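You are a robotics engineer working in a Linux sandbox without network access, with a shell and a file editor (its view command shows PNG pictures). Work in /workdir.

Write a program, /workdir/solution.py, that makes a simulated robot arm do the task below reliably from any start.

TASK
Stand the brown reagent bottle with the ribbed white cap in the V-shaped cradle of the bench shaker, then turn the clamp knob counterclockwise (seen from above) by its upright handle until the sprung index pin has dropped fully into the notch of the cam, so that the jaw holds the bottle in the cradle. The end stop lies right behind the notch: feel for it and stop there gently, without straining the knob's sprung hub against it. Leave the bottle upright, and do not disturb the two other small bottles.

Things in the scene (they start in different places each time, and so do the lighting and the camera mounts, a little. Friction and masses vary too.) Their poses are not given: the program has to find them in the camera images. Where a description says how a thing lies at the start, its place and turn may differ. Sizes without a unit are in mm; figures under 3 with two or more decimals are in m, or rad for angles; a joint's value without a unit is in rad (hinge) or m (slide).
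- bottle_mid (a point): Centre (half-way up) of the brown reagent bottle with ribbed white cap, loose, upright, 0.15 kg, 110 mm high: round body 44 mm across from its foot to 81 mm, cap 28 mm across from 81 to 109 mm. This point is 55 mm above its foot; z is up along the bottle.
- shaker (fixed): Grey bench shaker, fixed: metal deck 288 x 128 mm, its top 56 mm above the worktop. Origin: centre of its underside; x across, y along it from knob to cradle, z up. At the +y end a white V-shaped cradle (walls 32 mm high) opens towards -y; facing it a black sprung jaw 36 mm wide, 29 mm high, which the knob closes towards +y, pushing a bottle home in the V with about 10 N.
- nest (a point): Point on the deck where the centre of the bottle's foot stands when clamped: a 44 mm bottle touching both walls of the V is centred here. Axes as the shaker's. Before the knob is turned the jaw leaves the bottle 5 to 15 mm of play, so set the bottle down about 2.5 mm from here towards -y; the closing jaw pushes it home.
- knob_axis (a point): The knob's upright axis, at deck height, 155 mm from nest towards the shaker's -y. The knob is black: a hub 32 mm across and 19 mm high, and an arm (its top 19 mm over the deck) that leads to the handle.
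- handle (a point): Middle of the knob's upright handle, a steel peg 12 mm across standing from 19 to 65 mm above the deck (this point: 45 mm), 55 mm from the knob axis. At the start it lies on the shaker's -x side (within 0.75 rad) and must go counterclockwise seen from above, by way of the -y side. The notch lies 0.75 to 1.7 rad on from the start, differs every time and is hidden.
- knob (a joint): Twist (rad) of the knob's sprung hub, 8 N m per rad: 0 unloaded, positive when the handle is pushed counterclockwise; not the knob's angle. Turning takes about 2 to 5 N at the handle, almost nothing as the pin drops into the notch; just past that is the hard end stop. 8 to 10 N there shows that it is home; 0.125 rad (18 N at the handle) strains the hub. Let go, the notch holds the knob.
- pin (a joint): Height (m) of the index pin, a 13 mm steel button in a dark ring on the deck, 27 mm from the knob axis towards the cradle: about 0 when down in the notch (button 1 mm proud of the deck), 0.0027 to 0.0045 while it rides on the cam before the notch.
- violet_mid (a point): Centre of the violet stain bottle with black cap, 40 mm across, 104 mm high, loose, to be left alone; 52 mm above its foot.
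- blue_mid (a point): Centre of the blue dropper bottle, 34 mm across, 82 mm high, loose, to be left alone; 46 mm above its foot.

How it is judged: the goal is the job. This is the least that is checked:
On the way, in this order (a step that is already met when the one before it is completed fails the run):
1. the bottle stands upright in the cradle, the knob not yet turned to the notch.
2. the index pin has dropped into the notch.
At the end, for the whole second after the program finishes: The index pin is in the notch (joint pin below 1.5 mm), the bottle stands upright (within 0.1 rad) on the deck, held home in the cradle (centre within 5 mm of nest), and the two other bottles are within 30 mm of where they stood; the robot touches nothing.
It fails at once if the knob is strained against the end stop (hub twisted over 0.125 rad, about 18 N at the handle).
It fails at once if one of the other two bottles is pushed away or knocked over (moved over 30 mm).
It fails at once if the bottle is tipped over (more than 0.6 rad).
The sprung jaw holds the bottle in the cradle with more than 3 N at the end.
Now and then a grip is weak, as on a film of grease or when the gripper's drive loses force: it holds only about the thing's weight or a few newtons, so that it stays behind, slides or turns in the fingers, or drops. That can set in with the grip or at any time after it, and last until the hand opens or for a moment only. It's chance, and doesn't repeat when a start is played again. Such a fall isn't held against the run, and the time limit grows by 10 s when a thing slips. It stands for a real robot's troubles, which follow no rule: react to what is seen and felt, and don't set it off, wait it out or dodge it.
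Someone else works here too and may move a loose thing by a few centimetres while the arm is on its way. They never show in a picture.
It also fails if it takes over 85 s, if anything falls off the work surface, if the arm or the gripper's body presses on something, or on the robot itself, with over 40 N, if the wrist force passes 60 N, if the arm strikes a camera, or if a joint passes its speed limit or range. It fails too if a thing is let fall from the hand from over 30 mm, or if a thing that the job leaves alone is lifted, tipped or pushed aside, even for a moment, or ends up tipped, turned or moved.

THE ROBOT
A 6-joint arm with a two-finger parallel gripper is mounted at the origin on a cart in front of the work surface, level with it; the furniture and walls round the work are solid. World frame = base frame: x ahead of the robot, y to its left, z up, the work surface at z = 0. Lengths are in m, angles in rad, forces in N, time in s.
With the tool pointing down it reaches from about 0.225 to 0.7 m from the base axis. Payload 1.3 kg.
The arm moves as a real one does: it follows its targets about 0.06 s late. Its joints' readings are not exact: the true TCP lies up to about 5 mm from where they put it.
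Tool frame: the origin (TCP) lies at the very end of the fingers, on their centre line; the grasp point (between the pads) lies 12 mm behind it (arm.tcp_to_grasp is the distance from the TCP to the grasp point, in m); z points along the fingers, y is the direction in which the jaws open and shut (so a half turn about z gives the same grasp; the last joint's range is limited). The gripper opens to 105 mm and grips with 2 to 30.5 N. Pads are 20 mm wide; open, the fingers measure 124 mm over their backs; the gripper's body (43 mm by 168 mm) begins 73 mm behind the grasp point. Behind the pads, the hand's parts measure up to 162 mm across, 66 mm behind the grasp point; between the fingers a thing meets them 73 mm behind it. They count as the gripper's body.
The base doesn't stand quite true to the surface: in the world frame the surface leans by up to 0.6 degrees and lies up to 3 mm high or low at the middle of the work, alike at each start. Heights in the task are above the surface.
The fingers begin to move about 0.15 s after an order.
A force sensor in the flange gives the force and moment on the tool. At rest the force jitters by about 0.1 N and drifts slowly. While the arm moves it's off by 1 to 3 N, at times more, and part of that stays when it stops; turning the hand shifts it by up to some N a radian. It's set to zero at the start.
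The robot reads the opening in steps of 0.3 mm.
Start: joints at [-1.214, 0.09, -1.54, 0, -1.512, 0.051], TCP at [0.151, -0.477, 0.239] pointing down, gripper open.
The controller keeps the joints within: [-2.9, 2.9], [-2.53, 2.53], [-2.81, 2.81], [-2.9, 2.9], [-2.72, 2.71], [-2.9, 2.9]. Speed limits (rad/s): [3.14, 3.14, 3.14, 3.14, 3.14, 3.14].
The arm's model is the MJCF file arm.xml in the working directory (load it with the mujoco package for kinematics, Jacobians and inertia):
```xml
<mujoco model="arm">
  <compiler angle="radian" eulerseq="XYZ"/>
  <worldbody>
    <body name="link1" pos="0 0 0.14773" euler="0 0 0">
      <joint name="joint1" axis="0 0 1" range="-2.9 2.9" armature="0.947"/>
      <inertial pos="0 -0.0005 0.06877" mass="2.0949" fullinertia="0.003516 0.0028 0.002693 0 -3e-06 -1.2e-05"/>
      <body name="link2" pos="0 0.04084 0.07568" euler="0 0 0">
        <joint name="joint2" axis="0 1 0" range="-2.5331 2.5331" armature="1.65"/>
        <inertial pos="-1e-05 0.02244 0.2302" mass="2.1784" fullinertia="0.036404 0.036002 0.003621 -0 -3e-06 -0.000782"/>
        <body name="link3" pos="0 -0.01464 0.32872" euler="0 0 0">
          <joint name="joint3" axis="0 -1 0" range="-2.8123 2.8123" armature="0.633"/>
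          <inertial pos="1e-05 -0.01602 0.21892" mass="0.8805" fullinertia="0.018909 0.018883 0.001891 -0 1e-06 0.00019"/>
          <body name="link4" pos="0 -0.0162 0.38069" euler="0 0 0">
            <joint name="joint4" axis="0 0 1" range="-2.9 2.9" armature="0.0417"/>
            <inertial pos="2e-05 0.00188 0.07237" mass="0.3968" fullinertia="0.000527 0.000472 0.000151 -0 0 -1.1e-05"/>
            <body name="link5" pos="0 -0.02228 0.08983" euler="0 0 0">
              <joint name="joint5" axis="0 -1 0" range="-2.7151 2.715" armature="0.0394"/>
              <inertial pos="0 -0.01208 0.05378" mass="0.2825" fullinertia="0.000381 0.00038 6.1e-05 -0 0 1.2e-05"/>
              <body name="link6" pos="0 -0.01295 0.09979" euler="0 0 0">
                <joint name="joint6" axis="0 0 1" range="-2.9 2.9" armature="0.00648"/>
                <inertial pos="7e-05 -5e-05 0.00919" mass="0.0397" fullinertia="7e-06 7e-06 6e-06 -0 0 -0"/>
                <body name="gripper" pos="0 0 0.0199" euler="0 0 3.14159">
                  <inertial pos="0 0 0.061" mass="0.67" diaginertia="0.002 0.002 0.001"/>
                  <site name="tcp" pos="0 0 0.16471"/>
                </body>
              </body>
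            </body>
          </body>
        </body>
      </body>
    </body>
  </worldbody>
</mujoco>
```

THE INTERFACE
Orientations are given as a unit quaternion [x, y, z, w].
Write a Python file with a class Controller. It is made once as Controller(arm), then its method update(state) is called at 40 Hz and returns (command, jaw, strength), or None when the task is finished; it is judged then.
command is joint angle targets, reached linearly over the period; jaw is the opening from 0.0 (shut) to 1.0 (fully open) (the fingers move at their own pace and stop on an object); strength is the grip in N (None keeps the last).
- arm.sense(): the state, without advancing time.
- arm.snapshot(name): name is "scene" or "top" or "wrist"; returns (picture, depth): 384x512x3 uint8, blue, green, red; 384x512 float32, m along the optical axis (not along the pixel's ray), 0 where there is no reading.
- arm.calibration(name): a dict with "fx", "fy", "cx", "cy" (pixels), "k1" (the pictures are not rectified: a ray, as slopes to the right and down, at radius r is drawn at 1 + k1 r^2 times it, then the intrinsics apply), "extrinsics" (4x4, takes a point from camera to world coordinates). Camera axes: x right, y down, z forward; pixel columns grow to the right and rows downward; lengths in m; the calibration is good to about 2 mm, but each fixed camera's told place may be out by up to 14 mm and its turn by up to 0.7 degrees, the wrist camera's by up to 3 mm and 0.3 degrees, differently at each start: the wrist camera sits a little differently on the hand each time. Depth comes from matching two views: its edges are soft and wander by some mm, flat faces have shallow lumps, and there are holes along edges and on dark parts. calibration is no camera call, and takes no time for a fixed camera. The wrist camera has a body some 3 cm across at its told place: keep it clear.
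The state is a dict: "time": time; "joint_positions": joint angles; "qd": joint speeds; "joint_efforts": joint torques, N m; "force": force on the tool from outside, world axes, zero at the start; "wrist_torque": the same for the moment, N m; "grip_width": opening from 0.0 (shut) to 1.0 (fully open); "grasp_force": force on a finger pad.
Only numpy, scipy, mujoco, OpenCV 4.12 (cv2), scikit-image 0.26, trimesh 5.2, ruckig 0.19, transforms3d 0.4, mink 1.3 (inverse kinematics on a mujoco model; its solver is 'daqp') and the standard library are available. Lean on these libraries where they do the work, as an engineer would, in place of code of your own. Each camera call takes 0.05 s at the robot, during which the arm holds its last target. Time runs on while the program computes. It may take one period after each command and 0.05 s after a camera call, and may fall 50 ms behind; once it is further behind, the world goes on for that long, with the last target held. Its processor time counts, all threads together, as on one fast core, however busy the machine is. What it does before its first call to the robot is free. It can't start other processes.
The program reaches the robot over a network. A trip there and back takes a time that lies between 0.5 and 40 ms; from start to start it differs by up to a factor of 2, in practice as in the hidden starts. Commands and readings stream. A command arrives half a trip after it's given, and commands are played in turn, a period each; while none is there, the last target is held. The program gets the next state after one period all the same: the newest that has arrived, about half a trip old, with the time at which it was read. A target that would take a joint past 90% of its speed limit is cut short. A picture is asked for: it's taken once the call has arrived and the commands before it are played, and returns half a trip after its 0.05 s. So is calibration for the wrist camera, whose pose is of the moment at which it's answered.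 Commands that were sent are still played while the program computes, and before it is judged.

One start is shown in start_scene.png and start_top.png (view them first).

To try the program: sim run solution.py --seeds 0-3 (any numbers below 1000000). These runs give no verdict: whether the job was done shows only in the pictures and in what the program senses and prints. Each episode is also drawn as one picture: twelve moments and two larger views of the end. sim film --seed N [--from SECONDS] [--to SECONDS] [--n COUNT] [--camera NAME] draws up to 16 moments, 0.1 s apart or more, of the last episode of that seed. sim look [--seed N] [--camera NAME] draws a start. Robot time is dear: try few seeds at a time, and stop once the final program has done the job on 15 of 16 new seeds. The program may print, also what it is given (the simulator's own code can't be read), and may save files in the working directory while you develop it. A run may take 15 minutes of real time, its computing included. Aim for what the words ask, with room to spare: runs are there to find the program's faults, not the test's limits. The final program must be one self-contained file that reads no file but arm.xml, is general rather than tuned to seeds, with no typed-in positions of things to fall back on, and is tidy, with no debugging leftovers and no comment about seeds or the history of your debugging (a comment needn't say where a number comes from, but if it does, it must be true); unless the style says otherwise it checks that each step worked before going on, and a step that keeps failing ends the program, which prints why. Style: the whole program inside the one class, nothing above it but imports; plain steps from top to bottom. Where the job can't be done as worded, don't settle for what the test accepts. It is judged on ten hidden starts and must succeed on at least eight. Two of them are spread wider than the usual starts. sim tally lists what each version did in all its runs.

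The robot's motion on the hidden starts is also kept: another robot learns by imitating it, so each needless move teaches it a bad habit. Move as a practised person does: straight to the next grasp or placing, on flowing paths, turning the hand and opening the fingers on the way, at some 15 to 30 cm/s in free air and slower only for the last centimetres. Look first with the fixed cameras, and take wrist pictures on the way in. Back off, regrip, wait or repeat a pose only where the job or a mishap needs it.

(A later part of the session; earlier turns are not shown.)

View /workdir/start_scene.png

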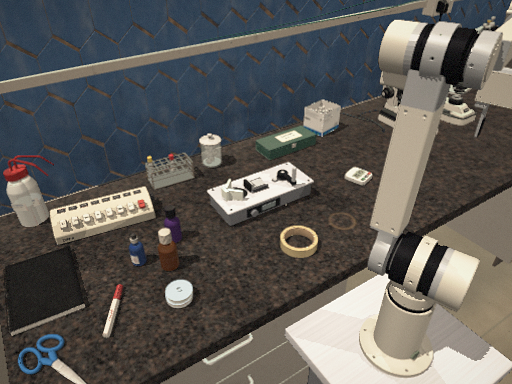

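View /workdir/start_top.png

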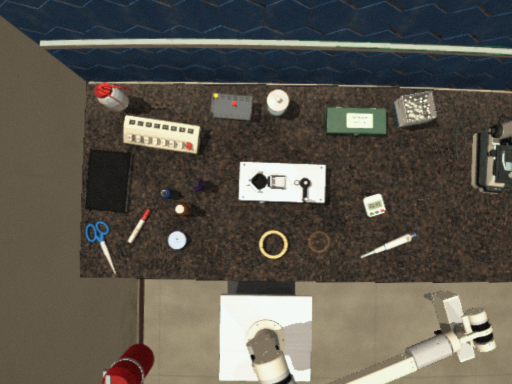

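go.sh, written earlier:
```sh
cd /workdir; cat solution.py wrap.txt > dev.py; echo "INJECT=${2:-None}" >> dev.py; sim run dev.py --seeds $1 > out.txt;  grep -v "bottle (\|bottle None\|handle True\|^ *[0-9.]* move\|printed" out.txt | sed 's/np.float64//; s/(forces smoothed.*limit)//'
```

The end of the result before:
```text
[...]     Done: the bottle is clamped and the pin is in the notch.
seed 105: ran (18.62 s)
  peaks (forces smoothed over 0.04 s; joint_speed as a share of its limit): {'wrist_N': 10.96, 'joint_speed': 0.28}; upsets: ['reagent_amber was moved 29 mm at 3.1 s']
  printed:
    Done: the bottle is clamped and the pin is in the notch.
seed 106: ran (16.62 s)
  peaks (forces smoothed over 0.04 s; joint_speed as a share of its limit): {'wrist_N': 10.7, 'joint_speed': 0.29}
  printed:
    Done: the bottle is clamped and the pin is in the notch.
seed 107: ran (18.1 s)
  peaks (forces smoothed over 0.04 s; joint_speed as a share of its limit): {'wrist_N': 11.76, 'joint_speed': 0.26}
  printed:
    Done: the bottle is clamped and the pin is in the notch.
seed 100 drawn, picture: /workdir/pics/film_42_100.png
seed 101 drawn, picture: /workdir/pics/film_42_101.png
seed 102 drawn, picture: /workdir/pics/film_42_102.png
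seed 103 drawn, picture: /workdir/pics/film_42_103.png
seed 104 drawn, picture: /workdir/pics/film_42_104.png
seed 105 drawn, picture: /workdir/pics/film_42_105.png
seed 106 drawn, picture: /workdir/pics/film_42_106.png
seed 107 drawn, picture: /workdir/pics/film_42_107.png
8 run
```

```bash
cd /workdir; sim run solution.py --seeds 108-115 | sed 's/(forces smoothed.*limit)//' | grep -v "printed\|drawn"; cat > ends.py <<'E'
import cv2,glob,numpy as np
for name,seeds in (('v',range(100,108)),('v2',range(108,116))):
    o=[]
    for s in seeds:
        im=cv2.imread(sorted(glob.glob(f'pics/film_*_{s}.png'))[-1])
        a=cv2.resize(im[70:190,50:220],(340,240),interpolation=cv2.INTER_CUBIC); b=cv2.resize(im[520:640,950:1120],(340,240),interpolation=cv2.INTER_CUBIC)
        r=np.hstack([a,b,cv2.resize(im[790:970,740:1060],(427,240),interpolation=cv2.INTER_CUBIC),cv2.resize(im[675:1125,:600],(320,240),interpolation=cv2.INTER_AREA)])
        r=(255*(r/255)**.7).astype(np.uint8); cv2.putText(r,str(s),(4,16),0,.6,(0,255,255)); o.append(r)
    cv2.imwrite(f'pics/{name}.png',np.vstack(o))
E
python3 ends.py
```

View /workdir/pics/v.png

View /workdir/pics/v2.png

```text
seed 108: ran (18.84 s)
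  peaks : {'wrist_N': 11.73, 'joint_speed': 0.38}; upsets: ['reagent_amber was moved 27 mm at 2.8 s']
    Done: the bottle is clamped and the pin is in the notch.
seed 109: ran (17.19 s)
  peaks : {'wrist_N': 11.13, 'joint_speed': 0.27}
    Done: the bottle is clamped and the pin is in the notch.
seed 110: ran (19.32 s)
  peaks : {'wrist_N': 10.07, 'joint_speed': 0.3}
    Done: the bottle is clamped and the pin is in the notch.
seed 111: ran (18.87 s)
  peaks : {'wrist_N': 10.9, 'joint_speed': 0.44}
    Done: the bottle is clamped and the pin is in the notch.
seed 112: ran (18.87 s)
  peaks : {'wrist_N': 11.27, 'joint_speed': 0.28}
    Done: the bottle is clamped and the pin is in the notch.
seed 113: ran (18.15 s)
  peaks : {'wrist_N': 10.6, 'joint_speed': 0.29}
    Done: the bottle is clamped and the pin is in the notch.
seed 114: ran (17.32 s)
  peaks : {'wrist_N': 10.34, 'joint_speed': 0.25}
    Done: the bottle is clamped and the pin is in the notch.
seed 115: ran (20.17 s)
  peaks : {'wrist_N': 10.96, 'joint_speed': 0.3}
    Done: the bottle is clamped and the pin is in the notch.
8 run
```

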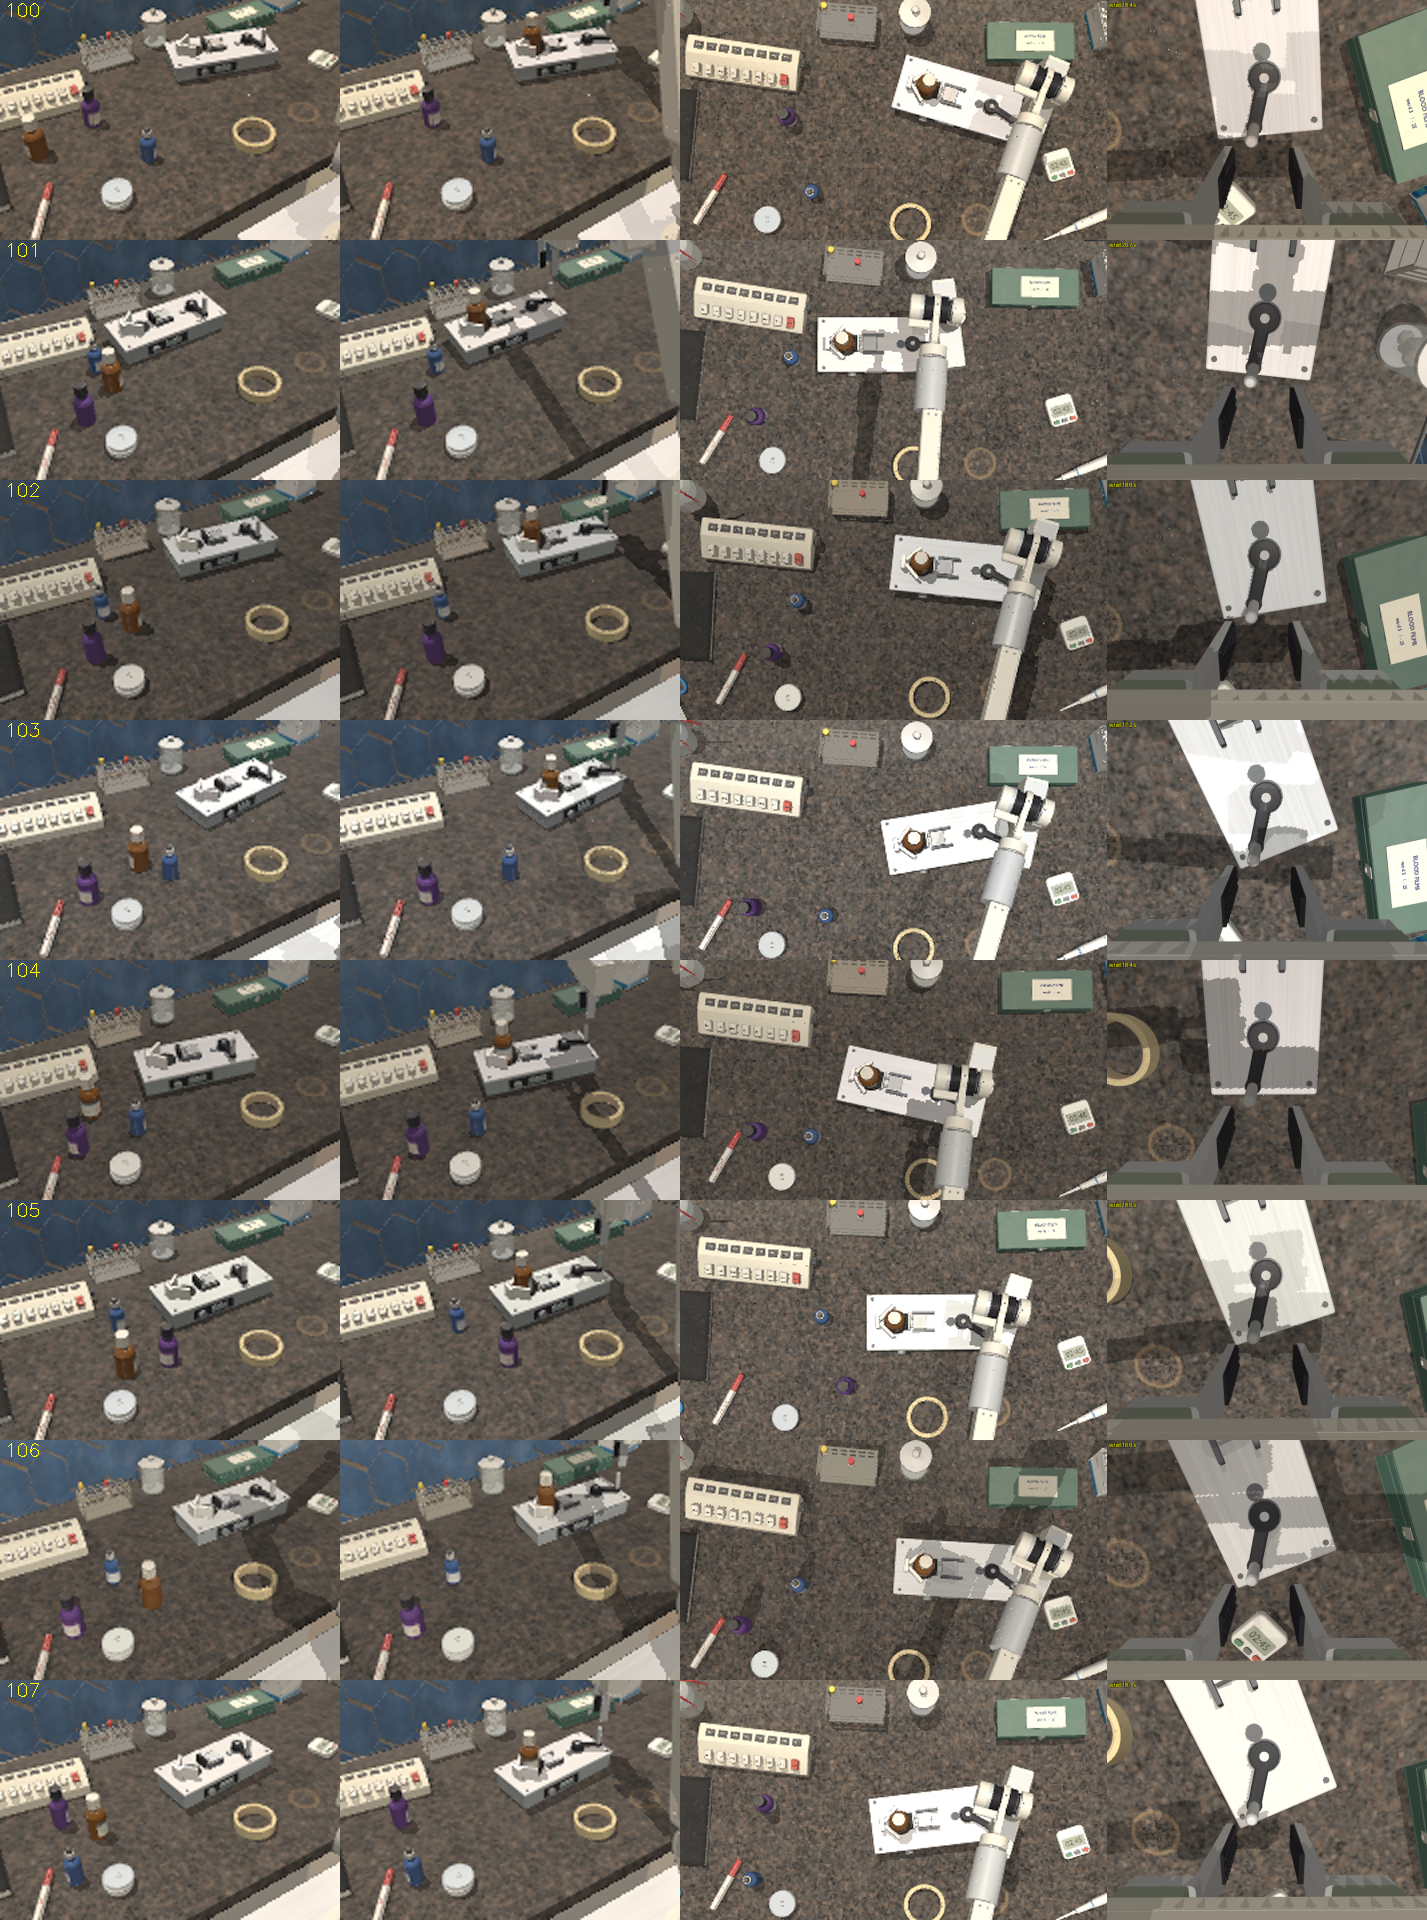

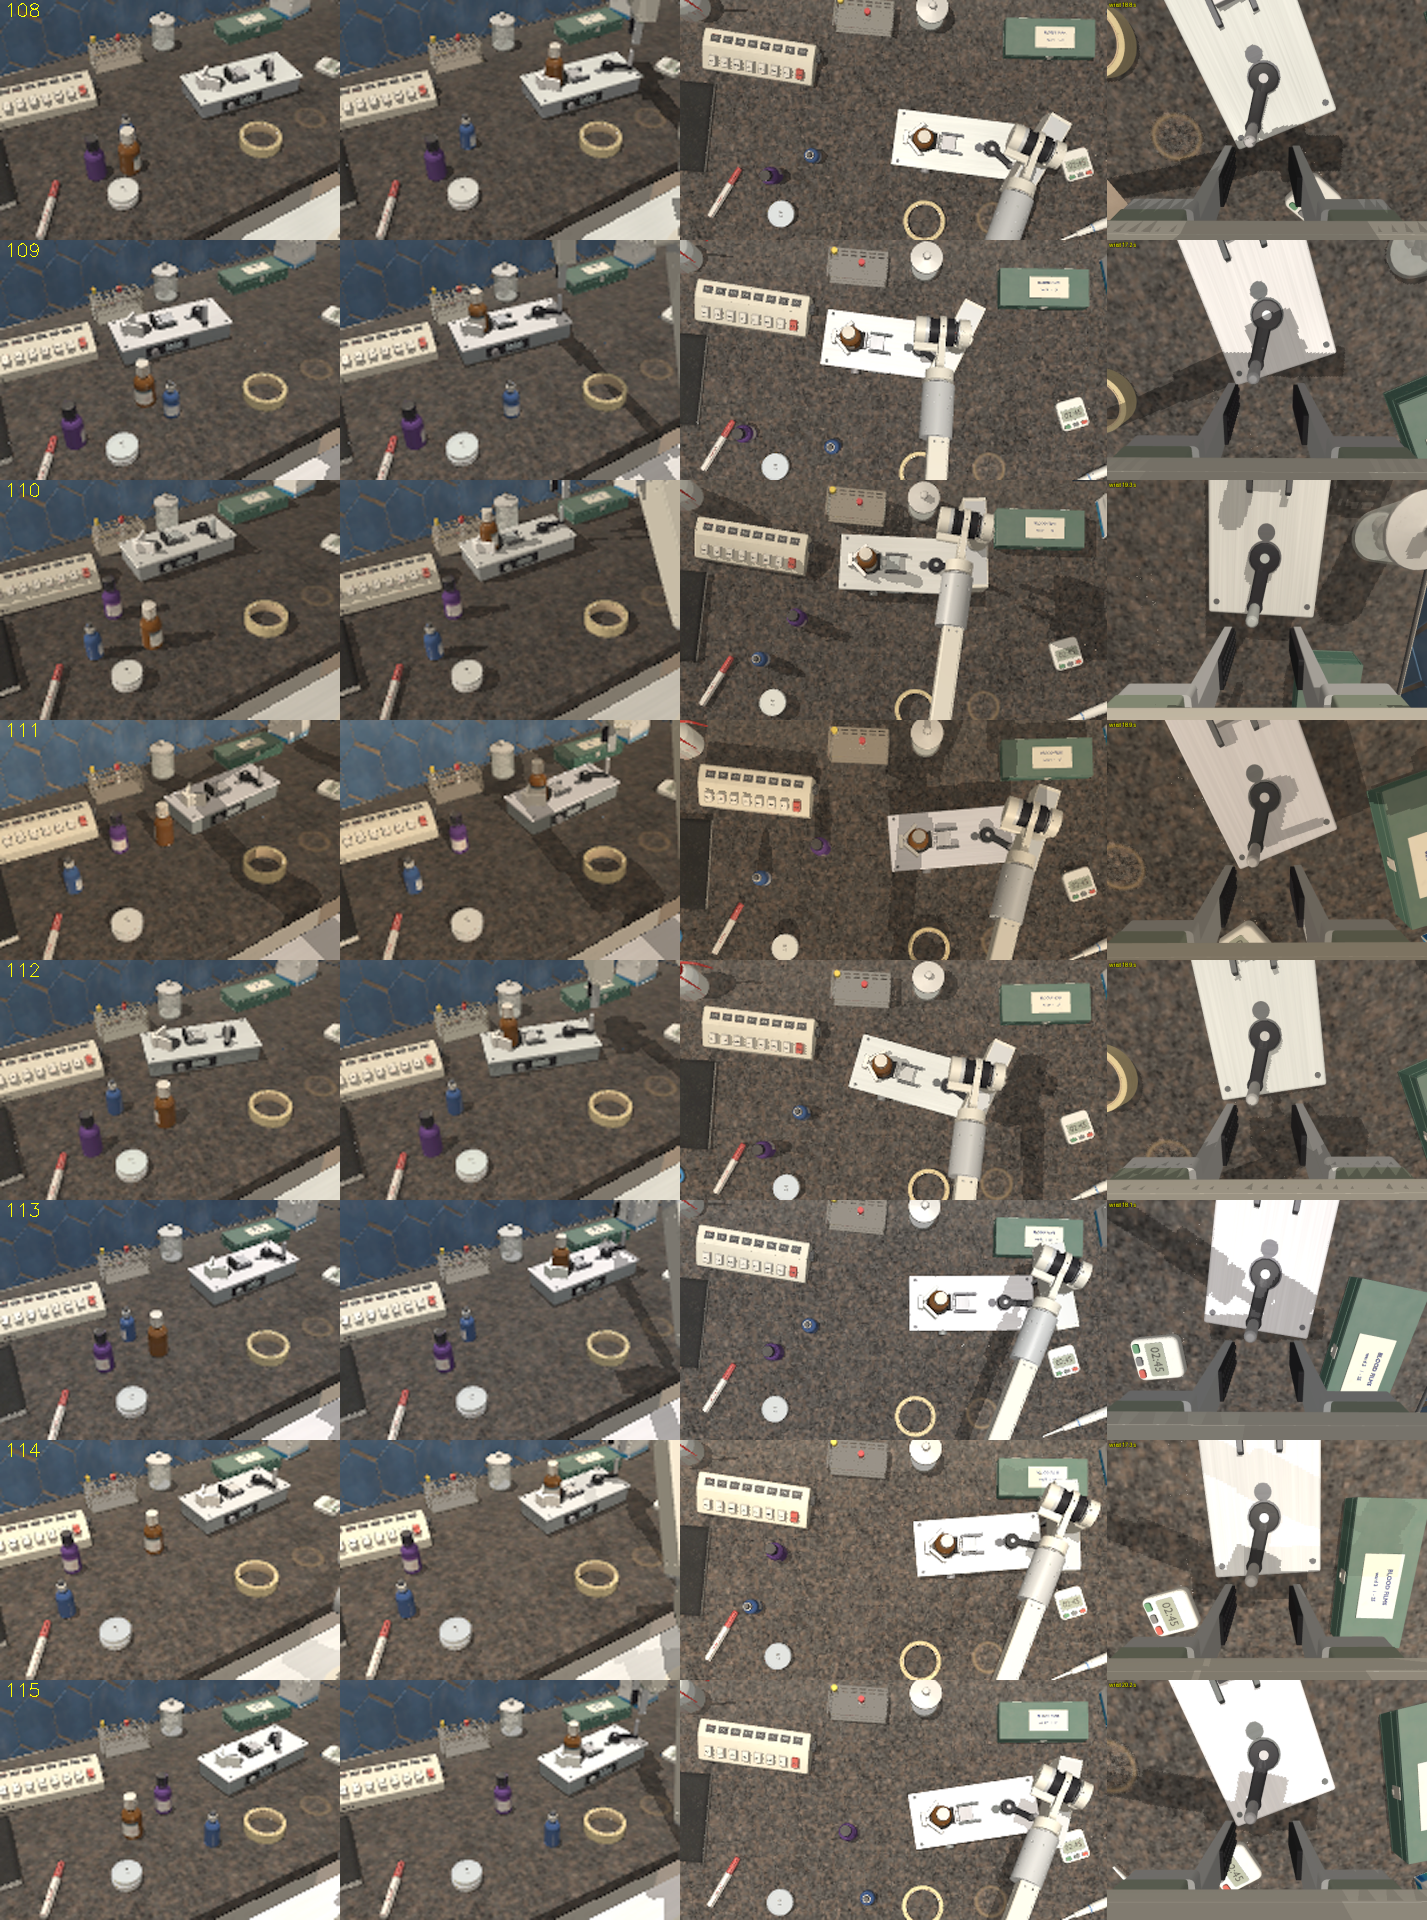

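```bash
cd /workdir; sim tally; grep -n -i "seed\|pickle\|debug\|open(" solution.py; python3 - <<'E'
import ast,re,cv2,numpy as np
s=open('solution.py').read(); t=ast.parse(s); print([type(n).__name__ for n in t.body])
names=[n.name if isinstance(n,ast.FunctionDef) else n.targets[0].id for n in t.body[-1].body if isinstance(n,(ast.FunctionDef,ast.Assign))]
print('unused:',[n for n in names if not re.search(r'self\.'+n+r'\b',s)])
o=[]
for k in (21,22):
    im=cv2.imread(f'pics/film_30_{k}.png'); o.append(np.hstack([cv2.resize(im[:225,:300],(600,450)),cv2.resize(im[450:675,900:],(600,450))]))
cv2.imwrite('pics/v.png',np.vstack(o))
E
mkdir -p dev; mv cap.py ex1.py mont.py util.py v.py wv.py off*.py plot.py ed.py ends.py wrap.txt go.sh dev.py out.txt data dev/; rm -rf __pycache__; ls
```

View /workdir/pics/v.png

```text
version 1, cap.py: 8 runs, on seeds 0-7; peak wrist force 0 N, highest fall 0 mm, largest shift of a thing to be left alone 0 mm
version 2, ex1.py: 1 runs, on seeds 6; peak wrist force 25 N, highest fall 0 mm, largest shift of a thing to be left alone 0 mm
version 3, ex1.py: 1 runs, on seeds 6; peak wrist force 3 N, highest fall 0 mm, largest shift of a thing to be left alone 0 mm
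version 4, dev.py: 2 runs, on seeds 0-1; peak wrist force 10 N, highest fall 0 mm, largest shift of a thing to be left alone 0 mm
version 5, dev.py: 6 runs, on seeds 2-7; peak wrist force 12 N, highest fall 62 mm, largest shift of a thing to be left alone 0 mm
version 6, dev.py: 8 runs, on seeds 7-14; peak wrist force 12 N, highest fall 0 mm, largest shift of a thing to be left alone 0 mm
version 7, dev.py: 4 runs, on seeds 20-23; peak wrist force 11 N, highest fall 105 mm, largest shift of a thing to be left alone 136 mm
version 8, dev.py: 1 runs, on seeds 24; peak wrist force 8 N, highest fall 0 mm, largest shift of a thing to be left alone 0 mm
version 9, dev.py: 1 runs, on seeds 25; peak wrist force 12 N, highest fall 0 mm, largest shift of a thing to be left alone 0 mm
version 10, dev.py: 1 runs, on seeds 26; peak wrist force 17 N, highest fall 57 mm, largest shift of a thing to be left alone 0 mm
version 11, dev.py: 1 runs, on seeds 27; peak wrist force 11 N, highest fall 0 mm, largest shift of a thing to be left alone 0 mm
version 12, solution.py as it stands: 16 runs, on seeds 100-115; peak wrist force 12 N, highest fall 0 mm, largest shift of a thing to be left alone 0 mm
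['ImportFrom', 'Import', 'Import', 'Import', 'Import', 'ImportFrom', 'ImportFrom', 'ImportFrom', 'ClassDef']
unused: ['__init__', 'update']
arm.xml
dev
pics
solution.py
start_scene.png
start_top.png
```

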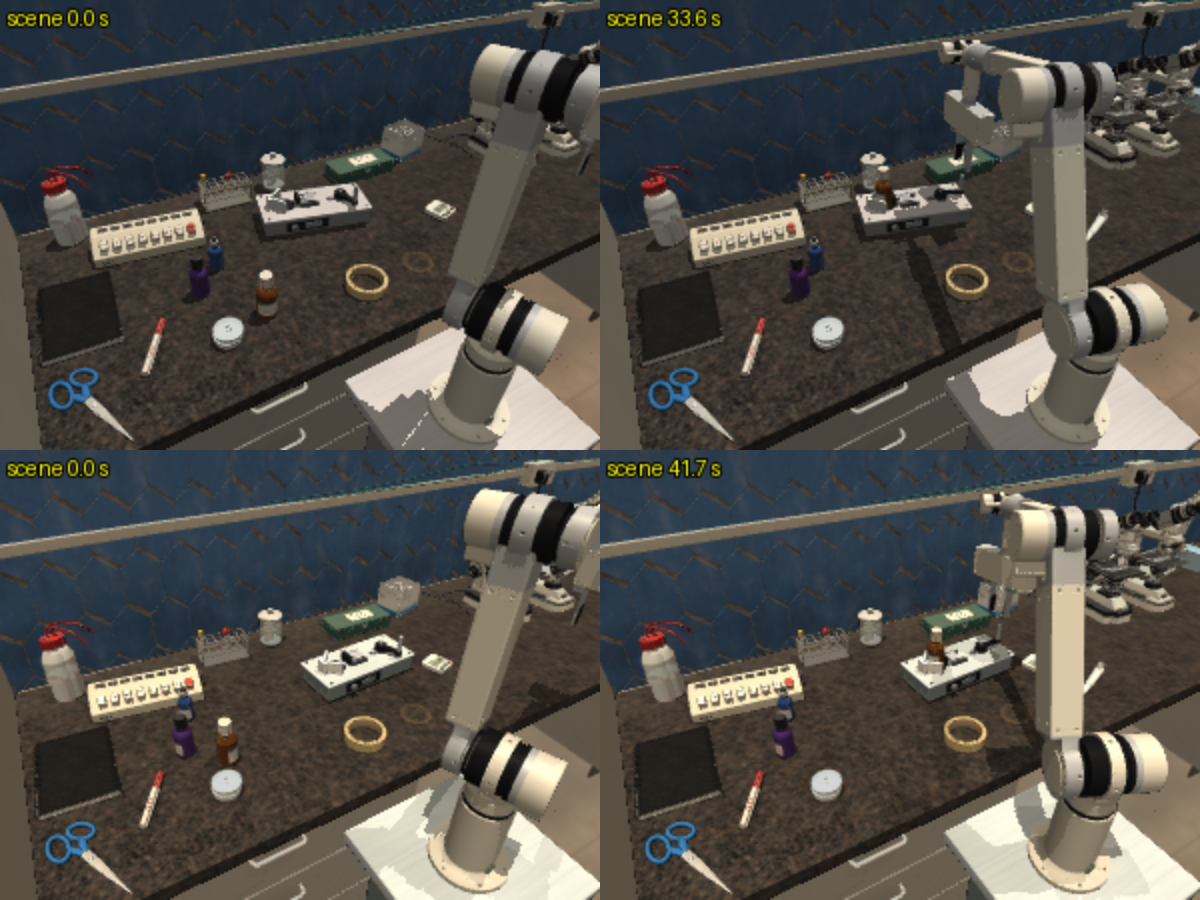

